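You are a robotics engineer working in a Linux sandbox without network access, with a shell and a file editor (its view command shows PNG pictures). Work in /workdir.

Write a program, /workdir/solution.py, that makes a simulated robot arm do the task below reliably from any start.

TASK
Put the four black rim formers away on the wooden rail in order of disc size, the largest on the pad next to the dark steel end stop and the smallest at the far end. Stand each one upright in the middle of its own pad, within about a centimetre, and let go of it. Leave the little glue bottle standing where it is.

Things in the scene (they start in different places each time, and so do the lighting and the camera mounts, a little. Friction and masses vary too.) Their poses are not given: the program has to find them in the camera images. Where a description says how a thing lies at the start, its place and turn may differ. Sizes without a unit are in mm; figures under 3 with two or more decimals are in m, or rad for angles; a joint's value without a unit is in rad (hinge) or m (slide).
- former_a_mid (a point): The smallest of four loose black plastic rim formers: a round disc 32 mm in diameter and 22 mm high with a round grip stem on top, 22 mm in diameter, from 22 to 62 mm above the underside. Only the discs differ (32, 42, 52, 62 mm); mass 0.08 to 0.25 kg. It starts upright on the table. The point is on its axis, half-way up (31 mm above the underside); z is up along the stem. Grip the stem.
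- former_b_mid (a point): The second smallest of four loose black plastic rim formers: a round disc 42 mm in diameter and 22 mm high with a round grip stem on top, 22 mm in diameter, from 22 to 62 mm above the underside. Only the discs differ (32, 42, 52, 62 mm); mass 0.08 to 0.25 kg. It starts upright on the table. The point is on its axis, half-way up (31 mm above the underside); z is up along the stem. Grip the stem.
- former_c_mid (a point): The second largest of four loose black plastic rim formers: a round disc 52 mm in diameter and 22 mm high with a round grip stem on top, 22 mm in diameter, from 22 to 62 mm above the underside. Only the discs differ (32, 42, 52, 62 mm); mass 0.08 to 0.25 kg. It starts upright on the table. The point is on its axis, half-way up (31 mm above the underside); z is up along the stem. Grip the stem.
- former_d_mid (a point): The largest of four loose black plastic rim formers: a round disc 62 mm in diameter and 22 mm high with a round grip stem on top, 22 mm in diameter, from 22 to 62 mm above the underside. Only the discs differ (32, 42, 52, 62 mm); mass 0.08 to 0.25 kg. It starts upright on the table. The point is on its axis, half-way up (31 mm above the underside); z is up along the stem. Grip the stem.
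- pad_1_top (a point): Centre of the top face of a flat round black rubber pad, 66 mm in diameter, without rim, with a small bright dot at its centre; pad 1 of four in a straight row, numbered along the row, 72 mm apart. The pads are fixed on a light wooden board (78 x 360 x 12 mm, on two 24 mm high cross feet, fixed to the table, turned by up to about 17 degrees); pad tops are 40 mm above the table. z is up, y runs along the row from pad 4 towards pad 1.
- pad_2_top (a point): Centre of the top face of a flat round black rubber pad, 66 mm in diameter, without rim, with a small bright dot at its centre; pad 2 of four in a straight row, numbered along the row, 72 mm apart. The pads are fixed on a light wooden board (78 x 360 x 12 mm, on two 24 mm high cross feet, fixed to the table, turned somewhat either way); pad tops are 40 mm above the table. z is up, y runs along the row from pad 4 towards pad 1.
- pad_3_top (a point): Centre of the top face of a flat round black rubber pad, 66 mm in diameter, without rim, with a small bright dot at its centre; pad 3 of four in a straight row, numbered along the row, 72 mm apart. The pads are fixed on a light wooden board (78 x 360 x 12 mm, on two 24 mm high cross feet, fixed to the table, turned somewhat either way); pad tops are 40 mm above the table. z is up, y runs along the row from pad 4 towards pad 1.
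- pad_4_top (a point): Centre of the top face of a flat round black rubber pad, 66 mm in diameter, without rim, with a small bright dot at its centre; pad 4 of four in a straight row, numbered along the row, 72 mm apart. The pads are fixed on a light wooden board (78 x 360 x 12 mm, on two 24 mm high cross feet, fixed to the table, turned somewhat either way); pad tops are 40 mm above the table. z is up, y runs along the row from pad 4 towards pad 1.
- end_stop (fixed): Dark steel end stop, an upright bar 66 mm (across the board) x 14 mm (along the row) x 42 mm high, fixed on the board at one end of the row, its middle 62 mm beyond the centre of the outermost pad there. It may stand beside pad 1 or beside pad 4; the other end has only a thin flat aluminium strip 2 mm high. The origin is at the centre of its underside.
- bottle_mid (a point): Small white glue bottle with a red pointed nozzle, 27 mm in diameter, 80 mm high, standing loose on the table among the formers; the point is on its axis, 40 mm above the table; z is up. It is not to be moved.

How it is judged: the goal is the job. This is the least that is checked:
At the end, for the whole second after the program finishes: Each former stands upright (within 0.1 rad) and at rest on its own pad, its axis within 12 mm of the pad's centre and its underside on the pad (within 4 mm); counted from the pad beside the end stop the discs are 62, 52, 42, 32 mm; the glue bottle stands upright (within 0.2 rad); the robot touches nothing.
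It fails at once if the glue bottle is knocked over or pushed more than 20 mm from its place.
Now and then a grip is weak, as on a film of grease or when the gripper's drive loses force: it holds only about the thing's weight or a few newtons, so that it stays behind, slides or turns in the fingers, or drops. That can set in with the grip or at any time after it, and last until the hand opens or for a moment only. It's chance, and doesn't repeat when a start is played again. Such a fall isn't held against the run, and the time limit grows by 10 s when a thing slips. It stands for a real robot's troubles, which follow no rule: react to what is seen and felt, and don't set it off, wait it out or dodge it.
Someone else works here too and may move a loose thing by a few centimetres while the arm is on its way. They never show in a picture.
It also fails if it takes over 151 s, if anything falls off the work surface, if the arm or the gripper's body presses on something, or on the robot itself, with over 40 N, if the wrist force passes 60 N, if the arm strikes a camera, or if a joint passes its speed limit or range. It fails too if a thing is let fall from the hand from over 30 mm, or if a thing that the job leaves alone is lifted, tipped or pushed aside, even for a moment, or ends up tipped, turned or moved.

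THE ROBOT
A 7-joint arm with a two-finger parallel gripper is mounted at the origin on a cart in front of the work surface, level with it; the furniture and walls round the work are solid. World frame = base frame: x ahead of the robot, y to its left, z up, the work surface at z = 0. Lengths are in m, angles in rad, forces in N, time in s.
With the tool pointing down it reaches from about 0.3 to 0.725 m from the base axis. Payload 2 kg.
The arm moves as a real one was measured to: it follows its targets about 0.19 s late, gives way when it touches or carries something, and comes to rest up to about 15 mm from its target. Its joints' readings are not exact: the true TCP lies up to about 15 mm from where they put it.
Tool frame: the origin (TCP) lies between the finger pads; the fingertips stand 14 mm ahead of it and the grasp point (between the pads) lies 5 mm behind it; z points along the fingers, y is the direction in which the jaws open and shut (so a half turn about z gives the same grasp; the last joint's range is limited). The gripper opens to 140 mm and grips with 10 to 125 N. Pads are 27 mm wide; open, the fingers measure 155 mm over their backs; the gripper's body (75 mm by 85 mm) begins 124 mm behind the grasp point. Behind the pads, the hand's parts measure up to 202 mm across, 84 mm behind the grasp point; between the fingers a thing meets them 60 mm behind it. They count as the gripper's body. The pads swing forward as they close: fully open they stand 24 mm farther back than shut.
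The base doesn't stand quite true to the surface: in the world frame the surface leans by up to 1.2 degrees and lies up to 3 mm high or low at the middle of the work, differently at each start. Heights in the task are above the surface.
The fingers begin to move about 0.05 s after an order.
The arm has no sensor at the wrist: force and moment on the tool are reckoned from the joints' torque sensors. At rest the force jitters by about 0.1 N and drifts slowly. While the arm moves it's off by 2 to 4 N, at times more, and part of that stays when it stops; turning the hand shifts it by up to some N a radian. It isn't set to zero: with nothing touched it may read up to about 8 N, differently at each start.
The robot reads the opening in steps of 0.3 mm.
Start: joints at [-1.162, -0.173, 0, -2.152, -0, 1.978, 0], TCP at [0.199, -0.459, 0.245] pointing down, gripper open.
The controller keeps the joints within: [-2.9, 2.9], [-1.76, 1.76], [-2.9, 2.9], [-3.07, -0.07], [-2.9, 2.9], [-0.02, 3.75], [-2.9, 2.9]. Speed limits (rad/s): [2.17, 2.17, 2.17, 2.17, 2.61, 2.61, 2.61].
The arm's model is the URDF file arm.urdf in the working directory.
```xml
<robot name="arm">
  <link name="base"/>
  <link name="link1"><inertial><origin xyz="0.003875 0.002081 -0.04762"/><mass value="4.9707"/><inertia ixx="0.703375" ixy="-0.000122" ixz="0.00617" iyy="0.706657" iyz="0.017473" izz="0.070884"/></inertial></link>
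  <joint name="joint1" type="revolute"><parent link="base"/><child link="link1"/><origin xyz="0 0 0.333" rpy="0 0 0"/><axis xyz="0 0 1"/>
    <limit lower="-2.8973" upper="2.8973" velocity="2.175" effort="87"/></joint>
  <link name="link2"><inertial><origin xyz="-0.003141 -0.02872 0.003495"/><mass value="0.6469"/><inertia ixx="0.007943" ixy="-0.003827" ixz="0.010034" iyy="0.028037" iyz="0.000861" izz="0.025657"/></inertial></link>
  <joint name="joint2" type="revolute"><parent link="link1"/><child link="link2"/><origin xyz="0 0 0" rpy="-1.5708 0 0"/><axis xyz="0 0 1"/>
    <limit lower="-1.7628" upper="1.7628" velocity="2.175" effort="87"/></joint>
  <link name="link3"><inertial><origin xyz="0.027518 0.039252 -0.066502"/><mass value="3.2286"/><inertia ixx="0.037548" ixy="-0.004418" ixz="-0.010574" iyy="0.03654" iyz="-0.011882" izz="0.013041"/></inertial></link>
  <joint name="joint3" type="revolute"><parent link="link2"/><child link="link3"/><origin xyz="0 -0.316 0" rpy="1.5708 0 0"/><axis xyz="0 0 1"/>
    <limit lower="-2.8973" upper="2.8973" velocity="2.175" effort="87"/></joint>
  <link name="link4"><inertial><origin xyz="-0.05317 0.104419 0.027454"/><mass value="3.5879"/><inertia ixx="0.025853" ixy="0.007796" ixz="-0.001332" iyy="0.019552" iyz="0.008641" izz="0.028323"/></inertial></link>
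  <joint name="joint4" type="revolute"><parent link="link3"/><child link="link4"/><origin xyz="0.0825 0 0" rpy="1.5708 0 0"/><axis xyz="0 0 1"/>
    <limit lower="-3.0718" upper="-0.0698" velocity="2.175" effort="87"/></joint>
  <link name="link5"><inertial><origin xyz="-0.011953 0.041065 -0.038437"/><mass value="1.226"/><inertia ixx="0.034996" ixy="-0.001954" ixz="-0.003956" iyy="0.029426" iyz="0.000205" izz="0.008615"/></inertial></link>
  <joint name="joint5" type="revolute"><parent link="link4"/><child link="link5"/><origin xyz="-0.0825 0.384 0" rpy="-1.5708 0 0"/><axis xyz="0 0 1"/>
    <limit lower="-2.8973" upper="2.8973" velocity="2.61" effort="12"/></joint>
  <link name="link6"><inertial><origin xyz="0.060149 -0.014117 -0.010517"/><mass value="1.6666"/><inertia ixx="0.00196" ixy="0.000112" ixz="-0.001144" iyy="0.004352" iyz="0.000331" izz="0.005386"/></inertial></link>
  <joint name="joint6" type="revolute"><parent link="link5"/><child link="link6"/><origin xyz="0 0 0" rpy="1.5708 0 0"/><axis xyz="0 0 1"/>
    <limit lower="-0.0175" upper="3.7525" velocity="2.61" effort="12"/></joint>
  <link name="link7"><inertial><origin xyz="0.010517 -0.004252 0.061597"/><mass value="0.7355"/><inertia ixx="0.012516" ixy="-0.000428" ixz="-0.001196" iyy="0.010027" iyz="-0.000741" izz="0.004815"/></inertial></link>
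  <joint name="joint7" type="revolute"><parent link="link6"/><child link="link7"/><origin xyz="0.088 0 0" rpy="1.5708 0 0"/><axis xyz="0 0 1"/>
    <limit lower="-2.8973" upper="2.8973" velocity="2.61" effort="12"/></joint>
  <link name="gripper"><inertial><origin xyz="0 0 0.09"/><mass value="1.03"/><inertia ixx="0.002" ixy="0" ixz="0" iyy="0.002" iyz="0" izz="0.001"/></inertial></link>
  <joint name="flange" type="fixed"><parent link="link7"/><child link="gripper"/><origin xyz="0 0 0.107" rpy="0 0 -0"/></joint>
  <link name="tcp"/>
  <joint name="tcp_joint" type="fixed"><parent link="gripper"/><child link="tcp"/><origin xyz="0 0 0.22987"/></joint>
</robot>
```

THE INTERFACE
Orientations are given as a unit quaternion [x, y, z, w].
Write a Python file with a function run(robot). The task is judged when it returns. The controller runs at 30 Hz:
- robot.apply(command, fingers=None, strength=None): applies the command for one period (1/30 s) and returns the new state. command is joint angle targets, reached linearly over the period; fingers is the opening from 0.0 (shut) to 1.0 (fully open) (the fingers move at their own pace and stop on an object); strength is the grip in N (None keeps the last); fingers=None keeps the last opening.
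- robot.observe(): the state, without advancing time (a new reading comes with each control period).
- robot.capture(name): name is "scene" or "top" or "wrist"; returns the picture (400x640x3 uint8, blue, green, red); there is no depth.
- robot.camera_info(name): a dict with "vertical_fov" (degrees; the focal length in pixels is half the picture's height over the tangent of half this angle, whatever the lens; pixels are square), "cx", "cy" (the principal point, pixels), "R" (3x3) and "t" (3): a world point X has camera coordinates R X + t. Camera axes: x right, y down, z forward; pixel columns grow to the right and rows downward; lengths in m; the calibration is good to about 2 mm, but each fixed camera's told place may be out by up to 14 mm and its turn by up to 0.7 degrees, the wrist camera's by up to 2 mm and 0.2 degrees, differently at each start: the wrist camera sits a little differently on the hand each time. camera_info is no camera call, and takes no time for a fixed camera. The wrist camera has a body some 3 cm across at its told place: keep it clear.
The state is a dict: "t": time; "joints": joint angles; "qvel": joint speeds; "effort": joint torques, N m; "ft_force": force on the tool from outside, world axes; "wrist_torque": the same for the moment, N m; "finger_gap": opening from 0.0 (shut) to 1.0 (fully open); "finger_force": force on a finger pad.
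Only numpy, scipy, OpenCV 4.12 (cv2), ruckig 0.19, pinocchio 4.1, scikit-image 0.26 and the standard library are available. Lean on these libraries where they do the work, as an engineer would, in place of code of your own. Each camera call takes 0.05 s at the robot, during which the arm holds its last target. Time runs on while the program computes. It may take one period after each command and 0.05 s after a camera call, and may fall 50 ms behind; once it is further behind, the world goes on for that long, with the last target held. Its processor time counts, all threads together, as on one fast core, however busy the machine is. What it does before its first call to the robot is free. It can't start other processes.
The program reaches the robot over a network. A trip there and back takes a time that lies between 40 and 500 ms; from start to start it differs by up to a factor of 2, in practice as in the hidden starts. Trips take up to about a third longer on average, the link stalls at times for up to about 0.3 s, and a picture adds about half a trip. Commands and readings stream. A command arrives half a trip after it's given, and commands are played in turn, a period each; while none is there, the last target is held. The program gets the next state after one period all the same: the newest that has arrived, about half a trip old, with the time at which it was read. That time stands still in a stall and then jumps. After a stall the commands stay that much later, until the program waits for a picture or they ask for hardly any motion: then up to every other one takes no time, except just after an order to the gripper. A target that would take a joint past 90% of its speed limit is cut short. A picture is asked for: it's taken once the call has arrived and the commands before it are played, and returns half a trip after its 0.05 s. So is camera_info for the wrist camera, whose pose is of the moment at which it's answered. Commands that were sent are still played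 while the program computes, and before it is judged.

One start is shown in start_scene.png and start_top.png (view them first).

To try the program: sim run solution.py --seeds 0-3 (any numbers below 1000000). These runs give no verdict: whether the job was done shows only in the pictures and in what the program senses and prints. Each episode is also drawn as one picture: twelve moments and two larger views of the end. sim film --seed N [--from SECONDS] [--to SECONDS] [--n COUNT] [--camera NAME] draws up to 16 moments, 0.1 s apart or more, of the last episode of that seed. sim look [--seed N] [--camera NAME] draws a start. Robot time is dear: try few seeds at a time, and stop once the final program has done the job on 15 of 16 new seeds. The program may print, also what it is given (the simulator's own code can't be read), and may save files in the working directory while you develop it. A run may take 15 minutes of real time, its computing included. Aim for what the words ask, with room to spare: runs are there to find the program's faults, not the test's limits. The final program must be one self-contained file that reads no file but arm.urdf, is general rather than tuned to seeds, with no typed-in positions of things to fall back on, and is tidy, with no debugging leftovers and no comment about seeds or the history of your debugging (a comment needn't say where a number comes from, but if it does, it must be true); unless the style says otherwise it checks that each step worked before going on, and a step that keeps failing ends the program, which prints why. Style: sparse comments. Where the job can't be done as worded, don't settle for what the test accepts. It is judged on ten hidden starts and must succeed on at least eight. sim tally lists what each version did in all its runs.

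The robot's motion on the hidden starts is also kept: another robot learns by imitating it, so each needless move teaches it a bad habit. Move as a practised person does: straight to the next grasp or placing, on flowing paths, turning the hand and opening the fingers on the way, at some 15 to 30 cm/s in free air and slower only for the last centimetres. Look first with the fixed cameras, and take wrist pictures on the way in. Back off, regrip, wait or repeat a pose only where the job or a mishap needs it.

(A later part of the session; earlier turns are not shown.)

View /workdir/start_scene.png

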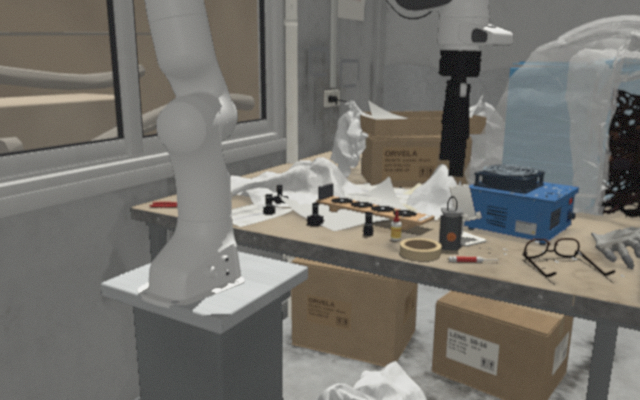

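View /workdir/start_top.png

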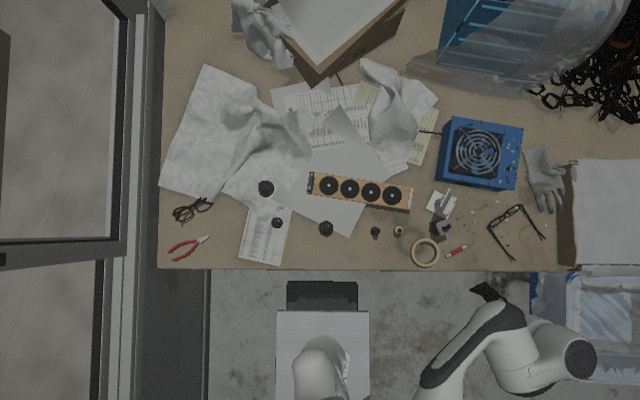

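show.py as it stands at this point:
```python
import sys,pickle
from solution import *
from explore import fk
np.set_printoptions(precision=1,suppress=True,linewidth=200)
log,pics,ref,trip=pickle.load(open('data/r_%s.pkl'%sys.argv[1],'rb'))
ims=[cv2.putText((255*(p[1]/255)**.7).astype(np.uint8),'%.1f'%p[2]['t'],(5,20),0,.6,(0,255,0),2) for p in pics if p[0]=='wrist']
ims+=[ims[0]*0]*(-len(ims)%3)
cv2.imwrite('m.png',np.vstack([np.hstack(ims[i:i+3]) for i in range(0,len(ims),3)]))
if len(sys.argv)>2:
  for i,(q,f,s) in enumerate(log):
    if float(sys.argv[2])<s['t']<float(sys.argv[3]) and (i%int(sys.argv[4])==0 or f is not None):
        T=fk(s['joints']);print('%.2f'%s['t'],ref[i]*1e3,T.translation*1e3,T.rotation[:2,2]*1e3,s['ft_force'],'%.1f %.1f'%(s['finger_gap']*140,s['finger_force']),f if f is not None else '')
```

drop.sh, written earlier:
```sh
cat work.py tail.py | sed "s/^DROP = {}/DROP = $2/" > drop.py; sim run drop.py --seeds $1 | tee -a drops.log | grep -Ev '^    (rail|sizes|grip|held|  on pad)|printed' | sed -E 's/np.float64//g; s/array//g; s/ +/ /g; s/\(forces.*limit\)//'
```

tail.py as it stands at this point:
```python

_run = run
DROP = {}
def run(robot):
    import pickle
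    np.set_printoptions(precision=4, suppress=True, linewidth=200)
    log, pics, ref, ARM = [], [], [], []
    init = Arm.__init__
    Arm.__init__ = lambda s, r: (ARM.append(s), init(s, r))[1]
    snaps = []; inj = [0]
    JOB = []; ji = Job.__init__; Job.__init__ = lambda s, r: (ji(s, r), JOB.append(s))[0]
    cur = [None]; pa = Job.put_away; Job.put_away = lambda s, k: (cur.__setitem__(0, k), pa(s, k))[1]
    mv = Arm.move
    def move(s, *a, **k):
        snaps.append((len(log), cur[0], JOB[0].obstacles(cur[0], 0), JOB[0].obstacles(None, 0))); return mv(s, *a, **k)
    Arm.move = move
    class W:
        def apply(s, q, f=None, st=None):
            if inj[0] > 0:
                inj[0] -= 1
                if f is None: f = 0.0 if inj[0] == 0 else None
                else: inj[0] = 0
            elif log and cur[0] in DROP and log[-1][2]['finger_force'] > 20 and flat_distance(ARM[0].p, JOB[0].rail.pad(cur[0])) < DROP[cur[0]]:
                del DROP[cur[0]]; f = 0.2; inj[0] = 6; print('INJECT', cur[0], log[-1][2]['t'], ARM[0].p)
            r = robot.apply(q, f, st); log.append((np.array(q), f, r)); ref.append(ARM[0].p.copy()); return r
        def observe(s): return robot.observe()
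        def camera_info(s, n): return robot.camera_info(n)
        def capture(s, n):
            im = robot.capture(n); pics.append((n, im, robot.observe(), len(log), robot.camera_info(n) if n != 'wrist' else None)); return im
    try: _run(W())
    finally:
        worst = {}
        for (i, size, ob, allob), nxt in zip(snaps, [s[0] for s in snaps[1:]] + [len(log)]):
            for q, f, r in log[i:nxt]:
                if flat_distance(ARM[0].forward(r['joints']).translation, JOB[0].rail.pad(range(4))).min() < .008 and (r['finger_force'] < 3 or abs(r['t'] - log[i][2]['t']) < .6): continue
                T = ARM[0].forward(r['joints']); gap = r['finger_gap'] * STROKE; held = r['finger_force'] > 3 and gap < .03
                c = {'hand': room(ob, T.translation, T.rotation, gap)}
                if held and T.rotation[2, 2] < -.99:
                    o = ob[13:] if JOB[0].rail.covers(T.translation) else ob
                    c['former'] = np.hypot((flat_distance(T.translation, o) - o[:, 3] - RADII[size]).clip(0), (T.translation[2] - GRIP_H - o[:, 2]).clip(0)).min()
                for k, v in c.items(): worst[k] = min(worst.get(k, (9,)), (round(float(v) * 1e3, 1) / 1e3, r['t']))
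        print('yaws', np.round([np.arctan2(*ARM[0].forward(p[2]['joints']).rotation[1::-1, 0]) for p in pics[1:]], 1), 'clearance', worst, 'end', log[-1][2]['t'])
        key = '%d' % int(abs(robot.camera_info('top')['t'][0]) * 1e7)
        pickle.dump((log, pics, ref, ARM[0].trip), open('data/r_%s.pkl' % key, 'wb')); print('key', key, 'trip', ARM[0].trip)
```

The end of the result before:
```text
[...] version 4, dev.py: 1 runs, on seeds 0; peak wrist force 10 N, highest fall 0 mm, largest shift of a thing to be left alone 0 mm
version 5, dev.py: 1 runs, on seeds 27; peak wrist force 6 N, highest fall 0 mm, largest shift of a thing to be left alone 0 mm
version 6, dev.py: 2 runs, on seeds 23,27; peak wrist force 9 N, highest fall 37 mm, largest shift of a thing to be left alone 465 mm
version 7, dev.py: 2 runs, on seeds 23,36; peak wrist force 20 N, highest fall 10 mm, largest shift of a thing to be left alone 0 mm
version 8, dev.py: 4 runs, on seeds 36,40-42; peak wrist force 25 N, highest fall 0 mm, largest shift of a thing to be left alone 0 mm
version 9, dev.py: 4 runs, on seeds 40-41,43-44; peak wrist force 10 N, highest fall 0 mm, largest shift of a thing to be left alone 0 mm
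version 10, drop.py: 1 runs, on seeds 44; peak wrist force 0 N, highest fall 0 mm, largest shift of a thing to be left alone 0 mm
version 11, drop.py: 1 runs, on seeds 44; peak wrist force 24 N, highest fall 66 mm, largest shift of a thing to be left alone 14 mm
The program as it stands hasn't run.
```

```bash
cd /workdir && sed -n 310,560p work.py
```

```bash
cd /workdir && sed -n 560,775p work.py
```

```text
        total = sum(cv2.warpAffine(pads, np.array([[1, 0, -j], [0, 1, -i]]), MAP_SHAPE[::-1]) for i, j, _ in steps)
        if total.max() > best:
            cell = np.array(np.unravel_index(total.argmax(), MAP_SHAPE))
            best, rail = total.max(), Rail(np.append(MAP_CORNER + cell * MAP_CELL, PAD_H), angle)
    if rail is None:
        raise Failure("the rail is not to be seen")
    # The steel stop is darker than the aluminium strip at the other end.
    along, across = heading(rail.angle), heading(rail.angle + np.pi / 2)
    bar = np.array([a * along + b * across for a in (-0.003, 0, 0.003) for b in np.linspace(-0.014, 0.014, 9)])
    ends = [rail.centre + side * (1.5 * PITCH + STOP_OFFSET) * along + 0.015 * UP for side in (-1, 1)]
    near, far = (view.at(view.log, view.project(end + bar)).mean() for end in ends)
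    return rail if near < far else Rail(rail.centre, rail.angle - np.pi)


def find_dots(view, rail):
    """Pixels of the round bright spots on dark ground near the rail's pads."""
    scale = view.scale(rail.centre)
    width = 2 * int(0.008 * scale) + 1
    spots = view.log - cv2.morphologyEx(view.log, cv2.MORPH_OPEN, np.ones((width, width), np.uint8))
    _, _, stats, centres = cv2.connectedComponentsWithStats((spots > 0.55).astype(np.uint8))
    dots = []
    for (_, _, w, h, area), centre in zip(stats[1:], centres[1:]):
        if not (0.005 * scale < min(w, h) <= max(w, h) < 0.015 * scale and area > 0.55 * w * h):
            continue
        point = view.lift(centre, rail.centre[2])
        around = view.at(view.log, view.project(point + 0.011 * circle(n=16)))
        if np.sort(around)[-3] < view.at(view.log, centre[None])[0] - 0.5:
            window = centre.round() + np.mgrid[-6:7, -6:7].reshape(2, -1).T
            weight = np.clip(view.at(view.raw, window) - np.median(around) - 0.3, 0, 0.4)
            dots.append(weight @ window / weight.sum())
    return dots


def fit_rail(view, rail, bare, known):
    """The rail as the dots of its bare pads show it, and the numbers of those pads."""
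    pixels = np.array(find_dots(view, rail))
    if not len(pixels):
        return rail, []
    points, pads = np.array([view.lift(p, rail.centre[2]) for p in pixels]), rail.pad(range(4))
    best, pairs = 0.0, []
    for shift in (points[:, None] - pads[bare]).reshape(-1, 3):
        if np.linalg.norm(shift) < (0.012 if known else 0.045):
            gaps = flat_distance(points[:, None], pads + shift)
            found = [(gaps[:, i].argmin(), i) for i in bare if gaps[:, i].min() < 0.012]
            if len(found) - np.linalg.norm(shift) / 0.1 > best:
                best, pairs = len(found) - np.linalg.norm(shift) / 0.1, found
    if not pairs:
        return rail, []
    which, numbers = np.array(pairs).T
    start = np.append(rail.centre, [rail.angle, rail.slope])
    spread = np.array([0.02, 0.02, 0.002, 0.004, 0.005] if known else [0.02, 0.02, 0.01, 0.02, 0.02])

    def misfit(x):
        return np.append((view.project(Rail(x[:3], *x[3:]).pad(numbers)) - pixels[which]) / 0.15, (x - start) / spread)

    x = least_squares(misfit, start, x_scale=spread).x
    return Rail(x[:3], *x[3:]), list(numbers)


def red_spots(view):
    """Places of the small, clearly red spots, such as the bottle's nozzle."""
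    b, g, r = cv2.split(view.image.astype(np.float32))
    red = (r > 1.3 * g + 12) & (r - g > 2.5 * np.abs(g - b))
    _, _, stats, centres = cv2.connectedComponentsWithStats(red.astype(np.uint8))
    spots = [(view.lift(c, BOTTLE_H - 0.012), max(s[2:4]), s[4]) for s, c in zip(stats[1:], centres[1:]) if s[4] > 1]
    return [p * [1, 1, 0] for p, extent, area in spots if REACH[0] < np.hypot(*p[:2]) < REACH[1]
            and extent < 0.035 * view.scale(p) and area > (0.005 * view.scale(p)) ** 2]


def blob_looks(view, place):
    """A dark blob's warmth of colour, how fully even brightness rings it (0 to 1), and that log brightness."""
    middle = place + DISC_H * UP
    pixels = view.project(middle + np.vstack([0.004 * circle(n=6), 0.009 * circle(n=12)]))
    levels = view.at(view.log, pixels)
    dark, pixels = np.percentile(levels, 30), pixels[levels <= np.median(levels)]
    blue, red = (view.at(view.image[..., c], pixels).mean() + 10 for c in (0, 2))
    rings = view.at(view.raw, view.project(middle + np.multiply.outer([0.03, 0.038, 0.046], circle(n=90))))
    ringed = ((rings.min(axis=1) - dark) / np.maximum(np.median(rings, axis=1) - dark, 0.4)).max()
    return np.log(red / blue), np.clip(ringed, 0, 1), np.median(rings[1])


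def find_formers(view, rail, sizes, excluded):
    """From the top camera: a former for each size, and the places of the runners-up."""
    places = [p for p in dark_places(view) if not rail.covers(p, 0.012)
              and all(flat_distance(p, other) > 0.025 for other in excluded)][:12]
    if len(places) < len(sizes):
        raise Failure("not all of the formers are to be seen")
    fits = [[match(view, Former(size, p, UP), 0.012, 0) for size in range(4)] for p in places]
    warmth, ringed, around = np.array([blob_looks(view, p) for p in places]).T
    neutral = np.median([blob_looks(view, p)[0] for p in rail.pad(range(4)) + 0.018 * heading(rail.angle)])
    # Shadows are brownish; a former with a ragged outline stands in white cloth.
    merit = (1.5 * np.array([max(f.score for f in row) for row in fits]) + ringed
             + np.maximum(around - np.median(view.plan(view.log, 0)), -0.1) - 4 * np.maximum(warmth - neutral - 0.08, 0))
    chosen, rest = np.split(np.argsort(-merit), [len(sizes)])
    table = [[refine(view, fits[i][size], [0.02, 0.02, 1e-4], use_bands=False) for i in chosen] for size in sizes]
    # Clean fits decide; a disc hidden under the cloth gets the size that is left over.
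    rows, columns = linear_sum_assignment([[f.score ** 4 for f in row] for row in table], maximize=True)
    return {sizes[i]: table[i][j] for i, j in zip(rows, columns)}, [places[i] for i in rest[:2]]


def busy_places(view, work):
    """Places round the area of the work (given by its points) where something unknown seems to stand."""
    plan = view.plan(view.raw, 0.03)
    edges = (cv2.morphologyEx(plan, cv2.MORPH_GRADIENT, np.ones((3, 3), np.uint8)) > 0.25).astype(np.float32)
    known = np.zeros(MAP_SHAPE, np.uint8)
    hull = cv2.convexHull(((work[:, :2] - MAP_CORNER) / MAP_CELL).astype(np.int32)[:, ::-1].copy())
    cv2.fillConvexPoly(known, hull, 1)
    cv2.polylines(known, [hull], True, 1, round(0.085 / MAP_CELL))
    density = cv2.blur(edges * (1 - known), (13, 13)) * (1 - known)
    return [np.append(MAP_CORNER + 4 * MAP_CELL * cell, 0.0) for cell in np.argwhere(density[::4, ::4] > 0.33)]


# ---------------------------------------------------------------- motion

def curve(*controls):
    return BPoly(np.array(controls)[:, None], [0, 1])(np.linspace(0, 1, 80))


def arch(start, goal, obstacles, body):
    """The shortest smooth arch that keeps `body` (radius, height from the TCP) off the obstacles (x, y, top, radius)."""
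    obstacles = obstacles[flat_distance(curve(start, goal)[::4, None], obstacles).min(axis=0) < 0.16]

    def cost(path):
        beside = flat_distance(path[:, None], obstacles) - obstacles[:, 3]
        above = path[:, None, 2] - obstacles[:, 2]
        intrusion = np.max([np.minimum(0.025 + r - beside, 0.035 - h - above) for r, h in body],
                           axis=(0, 2), initial=0)
        steps = np.diff(path, axis=0)
        return np.linalg.norm(steps, axis=1).sum() + 800 * intrusion[1:] @ np.hypot(*steps[:, :2].T)

    lows = max(0.0, goal[2] - start[2]) + np.arange(0, 0.15, 0.02)
    tops = [(start + a * UP, goal + b * UP) for a, b in product(lows, np.arange(0, 0.15, 0.02))]
    return min((curve(start, a, a, b, b, goal) for a, b in tops), key=cost)


def descent(start, goal):
    """Across first, then straight down."""
    above = np.append(goal[:2], start[2] + 0.2 * (goal[2] - start[2]))
    return curve(start, above, above, above, goal)


def room(obstacles, p, R, gap=OPEN):
    """The least distance from the hand at a pose to the obstacles."""
    centres = p + (HAND[:, :3] - np.outer(HAND[:, 4], [0, (OPEN - gap) / 2, 0])) @ R.T
    beside = flat_distance(centres[:, None], obstacles) - obstacles[:, 3]
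    above = centres[:, None, 2] - obstacles[:, 2]
    return (np.hypot(np.maximum(beside, 0), np.maximum(above, 0)) - HAND[:, 3:4]).min(initial=1.0)


def pace(path, speed, first, last, creep):
    """Sample a path at the control rate; returns the points and the share of the way done at each."""
    s = np.append(0, np.cumsum(np.linalg.norm(np.diff(path, axis=0), axis=1) + 1e-9))
    fine = np.linspace(0, s[-1], max(int(s[-1] / 0.001), 8))
    points, ds = np.column_stack([np.interp(fine, s, c) for c in path.T]), fine[1]
    bend = np.linalg.norm(np.gradient(np.gradient(uniform_filter1d(points, 9, axis=0), axis=0), axis=0), axis=1)
    bend[:6] = bend[-6:] = 0
    limit = np.min([np.full_like(fine, speed), np.sqrt(ACCEL * ds ** 2 / (bend + 1e-12)), first + 4 * fine,
                    last + 3 * np.maximum(s[-1] - fine - creep, 0)], axis=0) ** 2
    limit[0] = limit[-1] = 0
    gain = 2 * ACCEL * fine
    v = np.sqrt(np.minimum(np.minimum.accumulate(limit - gain) + gain,
                           np.minimum.accumulate((limit + gain)[::-1])[::-1] - gain).clip(1e-6))
    t = np.append(0, np.cumsum(2 * ds / (v[1:] + v[:-1])))
    done = uniform_filter1d(np.interp(np.arange(-2 * DT, t[-1] + 3 * DT, DT), t, fine), 5, mode="nearest")
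    return np.column_stack([np.interp(done, fine, c) for c in points.T]), done / s[-1]


class Arm:
    def __init__(self, robot):
        self.robot = robot
        self.model = pin.buildModelFromUrdf("arm.urdf")
        self.data, self.frame = self.model.createData(), self.model.getFrameId("tcp")
        self.state = robot.observe()
        self.q = np.array(self.state["joints"])
        start = self.forward(self.q)
        self.p, self.R = start.translation.copy(), start.rotation.copy()
        self.home = self.p.copy(), self.R.copy()
        self.trim, self.v, self.friction = np.zeros(3), np.zeros(7), np.zeros(7)
        self.lens = robot.camera_info("wrist")
        self.mount = start.inverse() * camera_pose(self.lens)
        self.trip = np.clip(robot.observe()["t"] - self.state["t"], 0.05, 0.6)

    def forward(self, q):
        pin.framesForwardKinematics(self.model, self.data, np.asarray(q))
        return self.data.oMf[self.frame].copy()

    def jacobian(self, q):
        return pin.computeFrameJacobian(self.model, self.data, np.asarray(q), self.frame, pin.LOCAL_WORLD_ALIGNED)

    def inverse(self, p, R, q, rounds=3):
        for _ in range(rounds):
            pose, J = self.forward(q), self.jacobian(q)
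            error = np.append(p - pose.translation, pin.log3(R @ pose.rotation.T))
            solve = J.T @ np.linalg.inv(J @ J.T + 1e-4 * np.eye(6))
            relax = -0.002 * q * [0, 0, 1, 0, 0, 0, 0]
            q = q + np.clip(solve @ (error - J @ relax) + relax, -0.2, 0.2)
            q = np.clip(q, self.model.lowerPositionLimit + 0.06, self.model.upperPositionLimit - 0.06)
        return q

    @property
    def pose(self):
        return self.forward(self.state["joints"])

    @property
    def gap(self):
        return self.state["finger_gap"] * STROKE

    @property
    def force(self):
        return np.array(self.state["ft_force"])

    @property
    def speed(self):
        return np.linalg.norm(self.jacobian(self.state["joints"])[:3] @ self.state["qvel"])

    def travel(self, poses):
        """The joint travel through the poses, or infinity if the arm can't follow them."""
        q, (p0, R0), total = self.q, (self.p, self.R), 0.0
        for p1, R1 in poses:
            for u in np.linspace(0, 1, 11)[1:]:
                p, R = p0 + u * (p1 - p0), R0 @ pin.exp3(u * pin.log3(R0.T @ R1))
                last, q = q, self.inverse(p, R, q, 4)
                total += np.abs(q - last).max()
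                if np.linalg.norm(pin.log6(self.forward(q).actInv(pin.SE3(R, p))).vector) > 0.004 or q[3] > -0.6:
                    return np.inf
            p0, R0 = p1, R1
        return total

    def step(self, p, R, gap=None):
        """One period towards a pose, leading the joints by what their friction, damping and inertia take."""
        self.p, self.R = p, R
        v = (self.inverse(p + self.trim, R, self.q) - self.q) / DT
        v /= max(1, np.abs(v / self.model.velocityLimit).max() / 0.65)
        J = self.jacobian(self.q).copy()
        J[:3] -= np.cross(J[3:].T, FLANGE * R[:, 2]).T
        self.friction += 0.5 * (0.9 * JOINT_FRICTION * np.tanh(v / 0.012) - self.friction)
        torque = (self.friction + JOINT_DAMPER * v + J.T @ (FLANGE_DAMPER * (J @ v))
                  + pin.crba(self.model, self.data, self.q) @ np.clip((v - self.v) / DT, -3, 3))
        lead = np.linalg.solve(np.diag(JOINT_SPRING) + J.T @ (FLANGE_SPRING[:, None] * J), torque)
        target = np.clip(self.q + lead, self.model.lowerPositionLimit + 0.03, self.model.upperPositionLimit - 0.03)
        self.q, self.v = self.q + v * DT, v
        self.state = self.robot.apply(target, None if gap is None else gap / STROKE, GRIP_FORCE)

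    def hold(self, seconds, gap=None, until=lambda: False):
        for i in range(round(seconds / DT)):
            self.step(self.p, self.R, None if i else gap)
            if until():
                return True
        return False

    def move(self, path, R=None, gap=None, speed=SPEED, first=SPEED, last=SPEED, creep=0.006, turning=(0.05, 0.97),
```

```text
    def move(self, path, R=None, gap=None, speed=SPEED, first=SPEED, last=SPEED, creep=0.006, turning=(0.05, 0.97),
             steer=False, until=lambda: False):
        """Follow a path while turning to R; returns True if `until` cut it short."""
        start, turn = self.R, np.zeros(3) if R is None else pin.log3(self.R.T @ R)
        length = np.linalg.norm(np.diff(path, axis=0), axis=1).sum() * (turning[1] - turning[0])
        speed = np.clip(length / (np.linalg.norm(turn / TURN_RATES) + 1e-6), 0.002, speed)
        points, done = pace(path, speed, first, last, creep)
        share = np.clip((done - turning[0]) / (turning[1] - turning[0]), 0, 1)
        velocity, delay = np.gradient(points, DT, axis=0), self.trip + DEAD_TIME
        for i, (p, v, u) in enumerate(zip(points, velocity, share)):
            then = i - round(delay / DT)
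            if not steer:
                self.trim *= 0.95
            elif then > 0 and np.linalg.norm(velocity[max(then - 6, 0):then + 1, :2], axis=1).max() < 0.03:
                # What the arm still misses sideways is trimmed out, allowing for the age of the readings.
                miss = (points[then] - self.pose.translation) * [1, 1, 0]
                self.trim = np.clip(self.trim + miss * DT * 0.5 / (delay + 0.15), -0.012, 0.012)
            self.step(p, start @ pin.exp3(turn * u * u * (3 - 2 * u)), None if i else gap)
            if until():
                for share in np.linspace(1, 0, int(np.linalg.norm(v) / (1.2 * DT)) + 2)[1:]:
                    self.step(self.p + share * v * DT, self.R)
                return True
        return False

    def look(self, camera="wrist"):
        if camera != "wrist":
            info = self.robot.camera_info(camera)
            return View(self.robot.capture(camera), info, camera_pose(info))
        self.hold(0.2)
        for _ in range(3):
            image = self.robot.capture("wrist")
            self.state = self.robot.observe()
            if self.speed < 0.015:
                break
        view, hand, half = View(image, self.lens, self.pose * self.mount), self.pose, self.gap / 2
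        # Each finger with its links, as (half width, sideways from the pad, along the tool).
        finger = [(0.015, -0.001, 0.015), (0.015, 0.009, 0.015), (0.015, -0.001, -0.055), (0.021, 0.034, -0.04),
                  (0.021, 0.052, -0.055), (0.021, 0.075, -0.15), (0.021, -0.012, -0.15)]
        for side in (-1, 1):
            corners = np.array([(x * w, side * (half + y), z) for w, y, z in finger for x in (-1, 1)])
            view.hide(corners @ hand.rotation.T + hand.translation)
        palm = np.array(list(product((-0.03, 0.03), (-0.06, 0.06), (-0.10, -0.16))))
        view.hide(palm @ hand.rotation.T + hand.translation)
        return view


# ---------------------------------------------------------------- the job

class Job:
    def __init__(self, robot):
        self.arm = Arm(robot)
        top = self.arm.look("top")
        self.rail, self.rail_seen = find_rail(top), False
        self.bottles = red_spots(top)
        self.loose, self.spares = find_formers(top, self.rail, [0, 1, 2, 3], self.bottles)
        self.work = np.vstack([f.base for f in self.loose.values()] + [self.rail.pad([-0.9, 3.9])])
        self.clutter = [p for p in busy_places(top, self.work)
                        if all(flat_distance(p, bottle) > 0.03 for bottle in self.bottles)]
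        self.unsure = {size for size, former in self.loose.items() if former.score < 0.6}
        self.placed, self.seen, self.lost, self.levels = set(), set(), set(), []
        self.fumbled = None

    # What is known of the scene

    def on_table(self, place):
        """The point of the table at a place, from a plane through what has been measured of it."""
        rows = [np.array([1, *(p - place)[:2], p[2]]) / error for p, error in self.levels]
        rows = np.array(rows + list(np.eye(3, 4) / [[0.008], [0.015], [0.015]]))
        return np.append(place[:2], np.linalg.lstsq(rows[:, :3], rows[:, 3], rcond=None)[0][0])

    def ground(self, place):
        return np.append(place[:2], self.rail.centre[2]) if self.rail.covers(place) else self.on_table(place)

    def others(self, size):
        return ([f for f in self.loose.values() if f.size != size]
                + [Former(s, self.rail.pad(s), UP) for s in self.placed if s != size])

    def obstacles(self, without=None, clutter_height=0.11):
        """Upright cylinders (x, y, top, radius)."""
        rows = [(*p, 0.04) for p in self.rail.pad(np.linspace(-0.5, 3.5, 13))]
        stop = self.rail.pad(-STOP_OFFSET / PITCH) + (STOP_H - PAD_H) * UP
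        rows += [(*(stop + a * heading(self.rail.facing())), 0.01) for a in (-0.026, -0.009, 0.009, 0.026)]
        rows += [(*p[:2], BOTTLE_H + 0.005, BOTTLE_R) for p in self.bottles]
        rows += [(*p[:2], clutter_height, 0.008) for p in self.clutter if clutter_height]
        for f in self.others(without):
            if f.upright:
                rows += [(*(f.base + DISC_H * UP), RADII[f.size]), (*(f.base + FORMER_H * UP), STEM_R)]
            else:
                rows.append((*(f.middle + RADII[f.size] * UP), 0.04))
        return np.array(rows)

    def free(self, size, place):
        """The gap round a former that stands on the table at a place."""
        things = self.obstacles(size)
        return (flat_distance(place, things) - things[:, 3]).min() - RADII[size]

    def grip_turn(self, former):
        """The turn of the hand nearest to that for placing which keeps the fingers off the neighbours."""
        grip = former.base + GRIP_H * UP
        known, unknown = (things[things[:, 2] > former.base[2] + 0.025]
                          for things in (self.obstacles(former.size, 0), self.obstacles(former.size, 0.15)))

        def cost(turn):
            R = pointing_down(self.rail.facing() + turn)
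            return abs(turn) + 100 * max(0.02 - room(known, grip, R), 0) + 60 * max(0.02 - room(unknown, grip, R), 0)

        return pointing_down(self.rail.facing() + min(np.arange(-15, 16) / 10, key=cost))

    # Looking with the wrist camera

    def look(self, size, at_rail=False):
        view = self.arm.look()
        taken = [f.base for f in self.others(size)] + [self.arm.p if at_rail else self.loose[size].base]
        bare = [i for i in range(4) if flat_distance(np.array(taken), self.rail.pad(i)).min() > 0.04]
        rail, numbers = fit_rail(view, self.rail, bare, self.rail_seen)
        numbers and print("rail", rail.centre, round(rail.angle, 3), round(rail.slope, 3), np.array(numbers))  #D
        if len(numbers) > 1:
            middle = rail.pad(np.mean(numbers))
            error = (0.002 + 0.04 * flat_distance(middle, self.arm.p)) / (len(numbers) - 1)
            self.levels.append((middle - PAD_H * UP, error))
        if len(numbers) > 1 and not self.rail_seen or numbers and at_rail and self.rail_seen:
            self.rail, self.rail_seen = rail, self.rail_seen or at_rail
        spots = red_spots(view)
        self.bottles = [min([s for s in spots if flat_distance(s, p) < 0.06] or [p], key=lambda s: flat_distance(s, p))
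                        for p in self.bottles]
        for other in list(self.loose.values()):
            guess = replace(other, base=self.on_table(other.base))
            if other.size != size and other.upright and view.sees([guess.base, guess.base + FORMER_H * UP]).all():
                found = match(view, match(view, guess, 0.03), 0.006)
                if found.score > 0.8:
                    self.loose[other.size] = found
        return view

    def search(self, view, size, reach):
        """The former in the view within reach of where it was thought to be, or None."""
        last = self.loose[size].middle

        def slid(former, reach):
            return match(view, former, reach, 1.0 if former.upright and self.rail.covers(former.base) else 0.5)

        def possible(f):
            return (all(flat_distance(f.middle, p) > 0.028 for p in self.bottles + [o.base for o in self.others(size)])
                    and (not f.upright or abs(self.ground(f.base)[2] - f.base[2]) < 0.02))

        def best(guesses, slide):
            found = sorted(filter(possible, (slid(g, slide) for g in guesses)), key=lambda f: -f.score)
            found = filter(possible, (slid(f, 0.006) for f in found[:6]))
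            return max(found, key=lambda f: f.score - flat_distance(f.middle, last), default=Former(size, last, UP))

        found = best([Former(size, self.ground(last), UP)], 0.03)
        if found.score > 0.85:
            return found
        places = [p for p in dark_places(view) if flat_distance(p, last) < reach][:8] + [last]
        pixels = [view.project(np.append(p[:2], DISC_H)) for p in places]
        standing = [Former(size, self.on_table(p), UP, buried=b) for p in places for b in (False, True)]
        standing += [Former(size, self.ground(p), UP) for p in (view.lift(x, PAD_H + DISC_H) for x in pixels)
                     if self.rail.covers(p)]
        found = best(standing, 0.03)
        if size in self.lost and found.score < 0.8:
            lying = best([toppled(size, self.ground(p), a, True) for p in places
                          for a in np.radians(np.arange(0, 360, 20))], 0.03)
            if not lying.upright:
                place, angle = self.ground(lying.base + DISC_H * lying.axis), np.arctan2(*lying.axis[1::-1])
                lying = best([toppled(size, place, angle + a, sagging) for a in np.radians(np.arange(-12, 13, 4))
                              for sagging in (False, True)], 0.01)
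                print("lying", lying, found)  #D
                found = max(found, lying, key=lambda f: f.score)
        return found if found.score > (0.65 if self.rail.covers(found.base) else 0.55) else None

    def identify(self, view, former, spread):
        """Check the size of the disc where it shows; returns the former under its right size."""
        fits = [refine(view, match(view, replace(former, size=s, buried=False), 0.005), spread) for s in self.loose]
        best, own = max(fits, key=lambda f: f.score), next(f for f in fits if f.size == former.size)
        print("sizes", former.size, np.round([f.score for f in fits], 2))  #D
        if best.score < 0.65 or best.score < own.score + 0.2:
            if own.score > 0.65:
                self.unsure.discard(former.size)
            return former
        self.loose[former.size], self.loose[best.size] = replace(self.loose[best.size], size=former.size), best
        self.unsure = (self.unsure - {best.size}) | {former.size}
        return best

    def gauge(self, view, former):
        """The largest disc, seen whole, tells the table's height by its size in the picture."""
        fit = refine(view, former, [0.02, 0.02, 0.03])
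        if former.size == 0 and not former.buried and fit.score > 0.8:
            self.levels.append((fit.base, 0.003))
            return replace(fit, base=self.on_table(fit.base))
        return former

    def offset_from_pad(self, view, size):
        """How far the former stands from the middle of its pad, by the bands on its stem; None if it isn't there."""
        found = match(view, match(view, Former(size, self.rail.pad(size), UP), 0.022, 1.0), 0.004, 1.0)
        fit = refine(view, found, [0.02, 0.02, 1e-4], use_edges=False)
        print("  on pad", size, round(found.score, 2), (fit.base - self.rail.pad(size))[:2] * 1e3)  #D
        return flat_distance(fit.base, self.rail.pad(size)) if found.score > 0.5 else None

    def check_placed(self, view):
        for size in sorted(self.placed):
            if view.sees(self.rail.pad(size) + np.outer(BAND_H, UP) - STEM_R * self.arm.R[:, 0]).all():
                offset = self.offset_from_pad(view, size)
                # Far from the hand the picture tells places less well.
                if offset is None or offset > 0.008 + 0.03 * flat_distance(self.rail.pad(size), self.arm.p):
                    print(f"The {2000 * RADII[size]:.0f} mm former is not in the middle of its pad.")
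                    self.placed.remove(size)
                    self.lose(size, self.rail.pad(size))

    def lose(self, size, place):
        self.loose[size] = Former(size, self.ground(place), UP)
        self.lost.add(size)

    # Moving things

    def fly(self, goal, R, gap=OPEN):
        """Take the empty hand to a pose, first rising clear of whatever is between the fingers."""
        arm = self.arm
```

```bash
cd /workdir && bash drop.sh 43 '{1:0.17}'
```

```text
seed 43: ran (43.65 s, 1.01 s of it while the program computed)
 peaks : {'wrist_N': 7.06, 'joint_speed': 0.42}
 found 4.5 0 [0.3857 0.2227 0. ] (([0.4042, 0.217 , 0. ]), 0.99, False, (1.0))
 The former has slipped out of the hand.
 found 8.5 0 [0.4028 0.2152 0.0034] (([0.4042, 0.2142, 0.0036]), 0.97, False, (1.0))
 down True [-0.7411 -2.0164 -0.906 ] [-0.0002 0.0011 -6.0908] [0.8051 1.5211 0. ] [-2.67 -1.3136 5.2767]
 found 17.9 1 [ 0.4282 -0.1335 0.0037] (([ 0.4313, -0.1326, 0.0032]), 0.99, False, (1.0))
 INJECT 1 19.6417 [ 0.4308 -0.133 0.0523]
 down True [ 0.1555 1.3242 -1.8772] [-0. -0.0003 -7.5885] [-0.9153 -1.9088 0. ] [-0.9621 1.8957 4.4698]
 found 26.3 2 [0.4261 0.1138 0.0035] (([0.4262, 0.1245, 0.0037]), 0.99, False, (1.0))
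 down True [ 0.354 -0.466 -0.1295] [-0.0007 -0.0007 -5.4043] [0.0601 0.385 0. ] [-1.4926 -2.7812 6.2368]
 found 34.9 3 [ 0.5201 0.2544 -0. ] (([0.5353, 0.2377, 0.0032]), 0.72, True, (1.0))
 down True [ 0.0016 -2.3753 0.5655] [ 0.0003 0.0002 -4.6405] [-0.372 4.0683 0. ] [-0.4587 -3.0362 4.9265]
 All four formers stand on their pads.
 yaws [0.2 0.2 0.2 0.3 0.2 0.2 0.2 0.2 0.2 0.2] clearance {'hand': (0.0209, 19.4417), 'former': (0.0161, 23.1333)} end 41.7583
 key 479237 trip 0.0667
seed 43 drawn, picture: /workdir/pics/film_21_43.png
1 run
```

```bash
cd /workdir && sed -i "s/and flat_distance(ARM\[0\].p, JOB\[0\].rail.pad(cur\[0\])) < DROP/and ARM[0].p[2] > 0.11 and flat_distance(ARM[0].p, JOB[0].rail.pad(cur[0])) < DROP/" tail.py && bash drop.sh 40 '{1:0.4,3:0.4}'
```

```text
seed 40: ran (38.04 s, 2.26 s of it while the program computed)
 peaks : {'wrist_N': 12.71, 'joint_speed': 0.51}
 found 4.5 0 [ 0.4481 0.1603 -0. ] (([ 0.4807, 0.1693, -0. ]), 0.91, False, (1.0))
 down True [0.0349 3.1144 3.0448] [-0.0059 0.0008 -2.7374] [ 0.4036 -1.9635 0. ] [-0.4901 -1.2065 5.9132]
 found 14.6 1 [ 0.5244 0.2814 -0. ] (([0.557 , 0.2961, 0.0009]), 0.71, True, (1.0))
 INJECT 1 17.5167 [0.5775 0.2248 0.1649]
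 The grip has gone weak: setting the former down to take it anew.
 down True [ -4.2156 25.5109 124.274 ] [ 0.8259 -0.2342 130.8233] [0.0319 0.0201 0. ] [-1.3075 -2.5 -0.7367]
 The former has slipped out of the hand.
 lying Former(size=1, base=([0.6396, 0.1814, 0.0324]), axis=([-0.0327, 0.9358, -0.3511]), score=0.4307965040206909, buried=False) Former(size=1, base=([0.6414, 0.2204, 0.0004]), axis=([0., 0., 1.]), score=0.4926513731479645, buried=False)
 found 19.6 1 [0.5978 0.1565 0.0003] None
 lying Former(size=1, base=([0.6317, 0.2136, 0.0324]), axis=([ 0.9272, 0.1303, -0.3511]), score=0.8105435967445374, buried=False) Former(size=1, base=([0.6694, 0.2129, 0.0003]), axis=([0., 0., 1.]), score=0.5523349046707153, buried=True)
 found 21.6 1 [0.5978 0.1565 0.0003] (([0.6317, 0.2136, 0.0324]), 0.81, False, (-0.35112344158839165))
 lying Former(size=1, base=([0.6307, 0.2188, 0.0325]), axis=([ 0.9272, 0.1303, -0.3511]), score=0.8564072847366333, buried=False) Former(size=1, base=([0.67 , 0.2229, 0.0004]), axis=([0., 0., 1.]), score=0.5774999856948853, buried=True)
 found 24.1 1 [0.6317 0.2136 0.0324] (([0.6307, 0.2188, 0.0325]), 0.86, False, (-0.35112344158839165))
 The former has toppled: standing it up.
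 down True [0.1136 1.2958 1.1008] [ 0. 0. -8.8028] [ 1.6621 -2.3654 0. ] [-0.2301 -0.3512 4.7697]
 lying Former(size=1, base=([0.5607, 0.1727, 0.0326]), axis=([ 0.9001, 0.2581, -0.3511]), score=0.8572567701339722, buried=False) Former(size=1, base=([0.5943, 0.188 , 0.0006]), axis=([0., 0., 1.]), score=0.630069375038147, buried=True)
 found 36.0 1 [0.5803 0.1798 0.0005] (([0.5607, 0.1727, 0.0326]), 0.86, False, (-0.35112344158839165))
 The former has toppled: standing it up.
 Stopped: a toppled former lies where the hand can't get at it
 yaws [-0.2 -0.2 -0.6 -0.3 -0.3 0.6 0. ] clearance {'hand': (0.0327, 10.7333), 'former': (0.0224, 9.8583)} end 35.3667
 key 268503 trip 0.0917
seed 40 drawn, picture: /workdir/pics/film_22_40.png
1 run
```

```bash
cd /workdir && python show.py 268503; sim film --seed 40 --from 22 --to 37 --n 12
```

View /workdir/m.png

```text
picture: /workdir/pics/part_1_40.png
```

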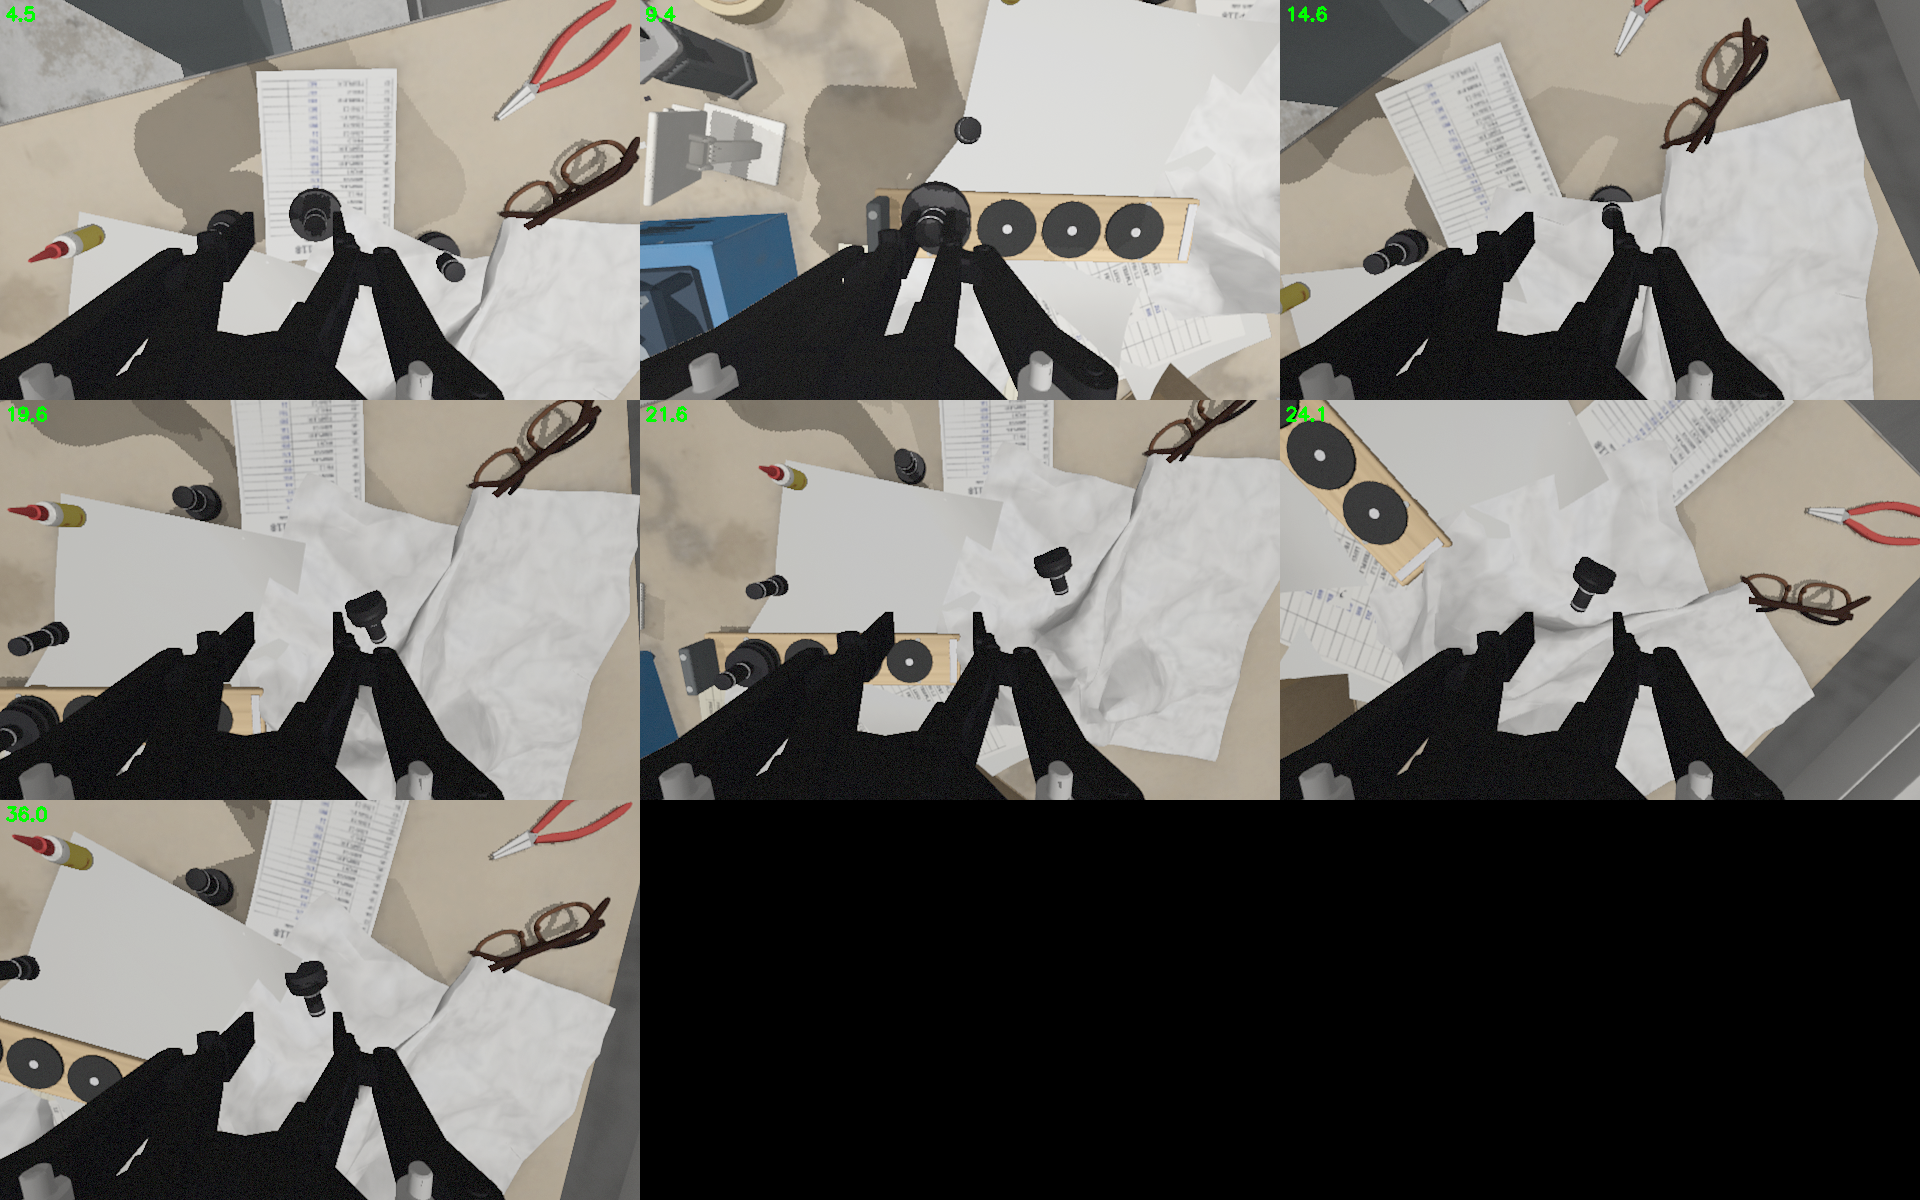

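```bash
cd /workdir && cat t10.py replay.py; cat > t11.py <<'E'
from work import *
import pickle
from replay import arm as _a
class Rb:
    def observe(s): return dict(t=0,joints=[0,0.1,0,-2.2,0,2.3,0],finger_gap=.4)
    def camera_info(s,n): return dict(R=np.eye(3),t=np.zeros(3))
arm=Arm(Rb())
for x,y in [(.36,0),(.42,-.1),(.5,.15),(.58,.2),(.65,.2),(.45,.3)]:
  print(x,y)
  for lean in (30,45,60):
    row='';row2=''
    for a in range(0,360,30):
        flat=heading(np.radians(a));side=np.cross(UP,flat);l=np.radians(lean)
        z=-np.cos(l)*UP-np.sin(l)*flat; g=np.array([x,y,.025]); ok=0
        for sign in(-1,1):
            R=np.column_stack([np.cross(sign*side,z),sign*side,z])
            ok+=arm.travel([(g+.11*UP,R),(g,R)])<np.inf
        row+=str(ok)+' '
    print('  ',lean,row)
E
python t11.py
```

```text
from replay import *
import time
j=Job.__new__(Job);j.arm=arm;j.rail=Rail(np.array([.6,-.05,.04]),1.8);j.bottles=[np.array([.45,.2,0])];j.clutter=[];j.levels=[];j.placed={0};j.work=np.array([[.4,.2,0],[.42,-.2,0],[.45,0,0],[.6,0,0]])
for pl in ((.42,-.1),(.5,.1),(.36,0),(.55,-.28)):
    arm.p,arm.R=np.array([*pl,.16]),pointing_down(.2);arm.q=np.array([0,0,0,-2.2,0,2.2,0.])
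    arm.q=arm.inverse(arm.p,arm.R,arm.q,30);o=[];t=time.time()
    for a in range(0,360,30):
        f=toppled(1,np.array([*pl,0]),np.radians(a),True);j.loose={1:f};p=j.plan_stand_up(f)
        o.append('-' if p is None else '%d'%np.degrees(np.arccos(-p[1][2,2])))
    print(pl,o,(time.time()-t)/12)
import work,pickle
from work import *
np.set_printoptions(precision=4,suppress=True,linewidth=200)
D=pickle.load(open('data/p_504394.pkl','rb'))
class Stub:
    def __init__(s): s.s=D['s']
    def observe(s): return s.s
    def camera_info(s,n): return D['wrist'][1]
    def capture(s,n): return s.im
st=Stub();arm=Arm(st);arm.hold=lambda *a:None
def views(key):
    for n,im,s,k,ci in pickle.load(open('data/r_%s.pkl'%key,'rb'))[1]:
        if n=='wrist': st.s=s;st.im=im;yield arm.look(),arm.pose,s
        else: yield View(im,ci,camera_pose(ci)),None,s
0.36 0
   30 1 1 2 2 2 0 0 0 2 2 2 1 
   45 1 1 2 2 2 0 0 0 2 2 2 1 
   60 1 1 1 1 2 0 0 0 2 1 1 1 
0.42 -0.1
   30 1 2 2 2 2 1 1 2 2 2 2 1 
   45 1 2 2 2 2 1 1 2 2 2 2 1 
   60 1 2 2 2 1 0 0 2 1 2 1 1 
0.5 0.15
   30 2 1 2 2 2 2 1 2 2 2 2 2 
   45 2 1 2 2 2 2 0 1 2 2 2 2 
   60 0 0 2 2 2 2 0 1 2 2 2 2 
0.58 0.2
   30 2 1 2 2 2 2 1 2 2 2 2 2 
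   45 0 0 0 2 2 2 1 2 2 2 2 0 
   60 0 0 0 2 2 2 1 1 2 2 2 0 
0.65 0.2
   30 0 0 0 2 2 2 1 2 2 2 2 0 
   45 0 0 0 2 2 2 1 2 2 2 2 0 
   60 0 0 0 0 2 2 0 1 2 2 0 0 
0.45 0.3
   30 2 1 1 2 2 2 1 1 2 2 2 2 
   45 2 0 1 2 2 2 1 0 2 2 2 2 
   60 0 0 0 2 2 2 1 0 1 2 2 2
```

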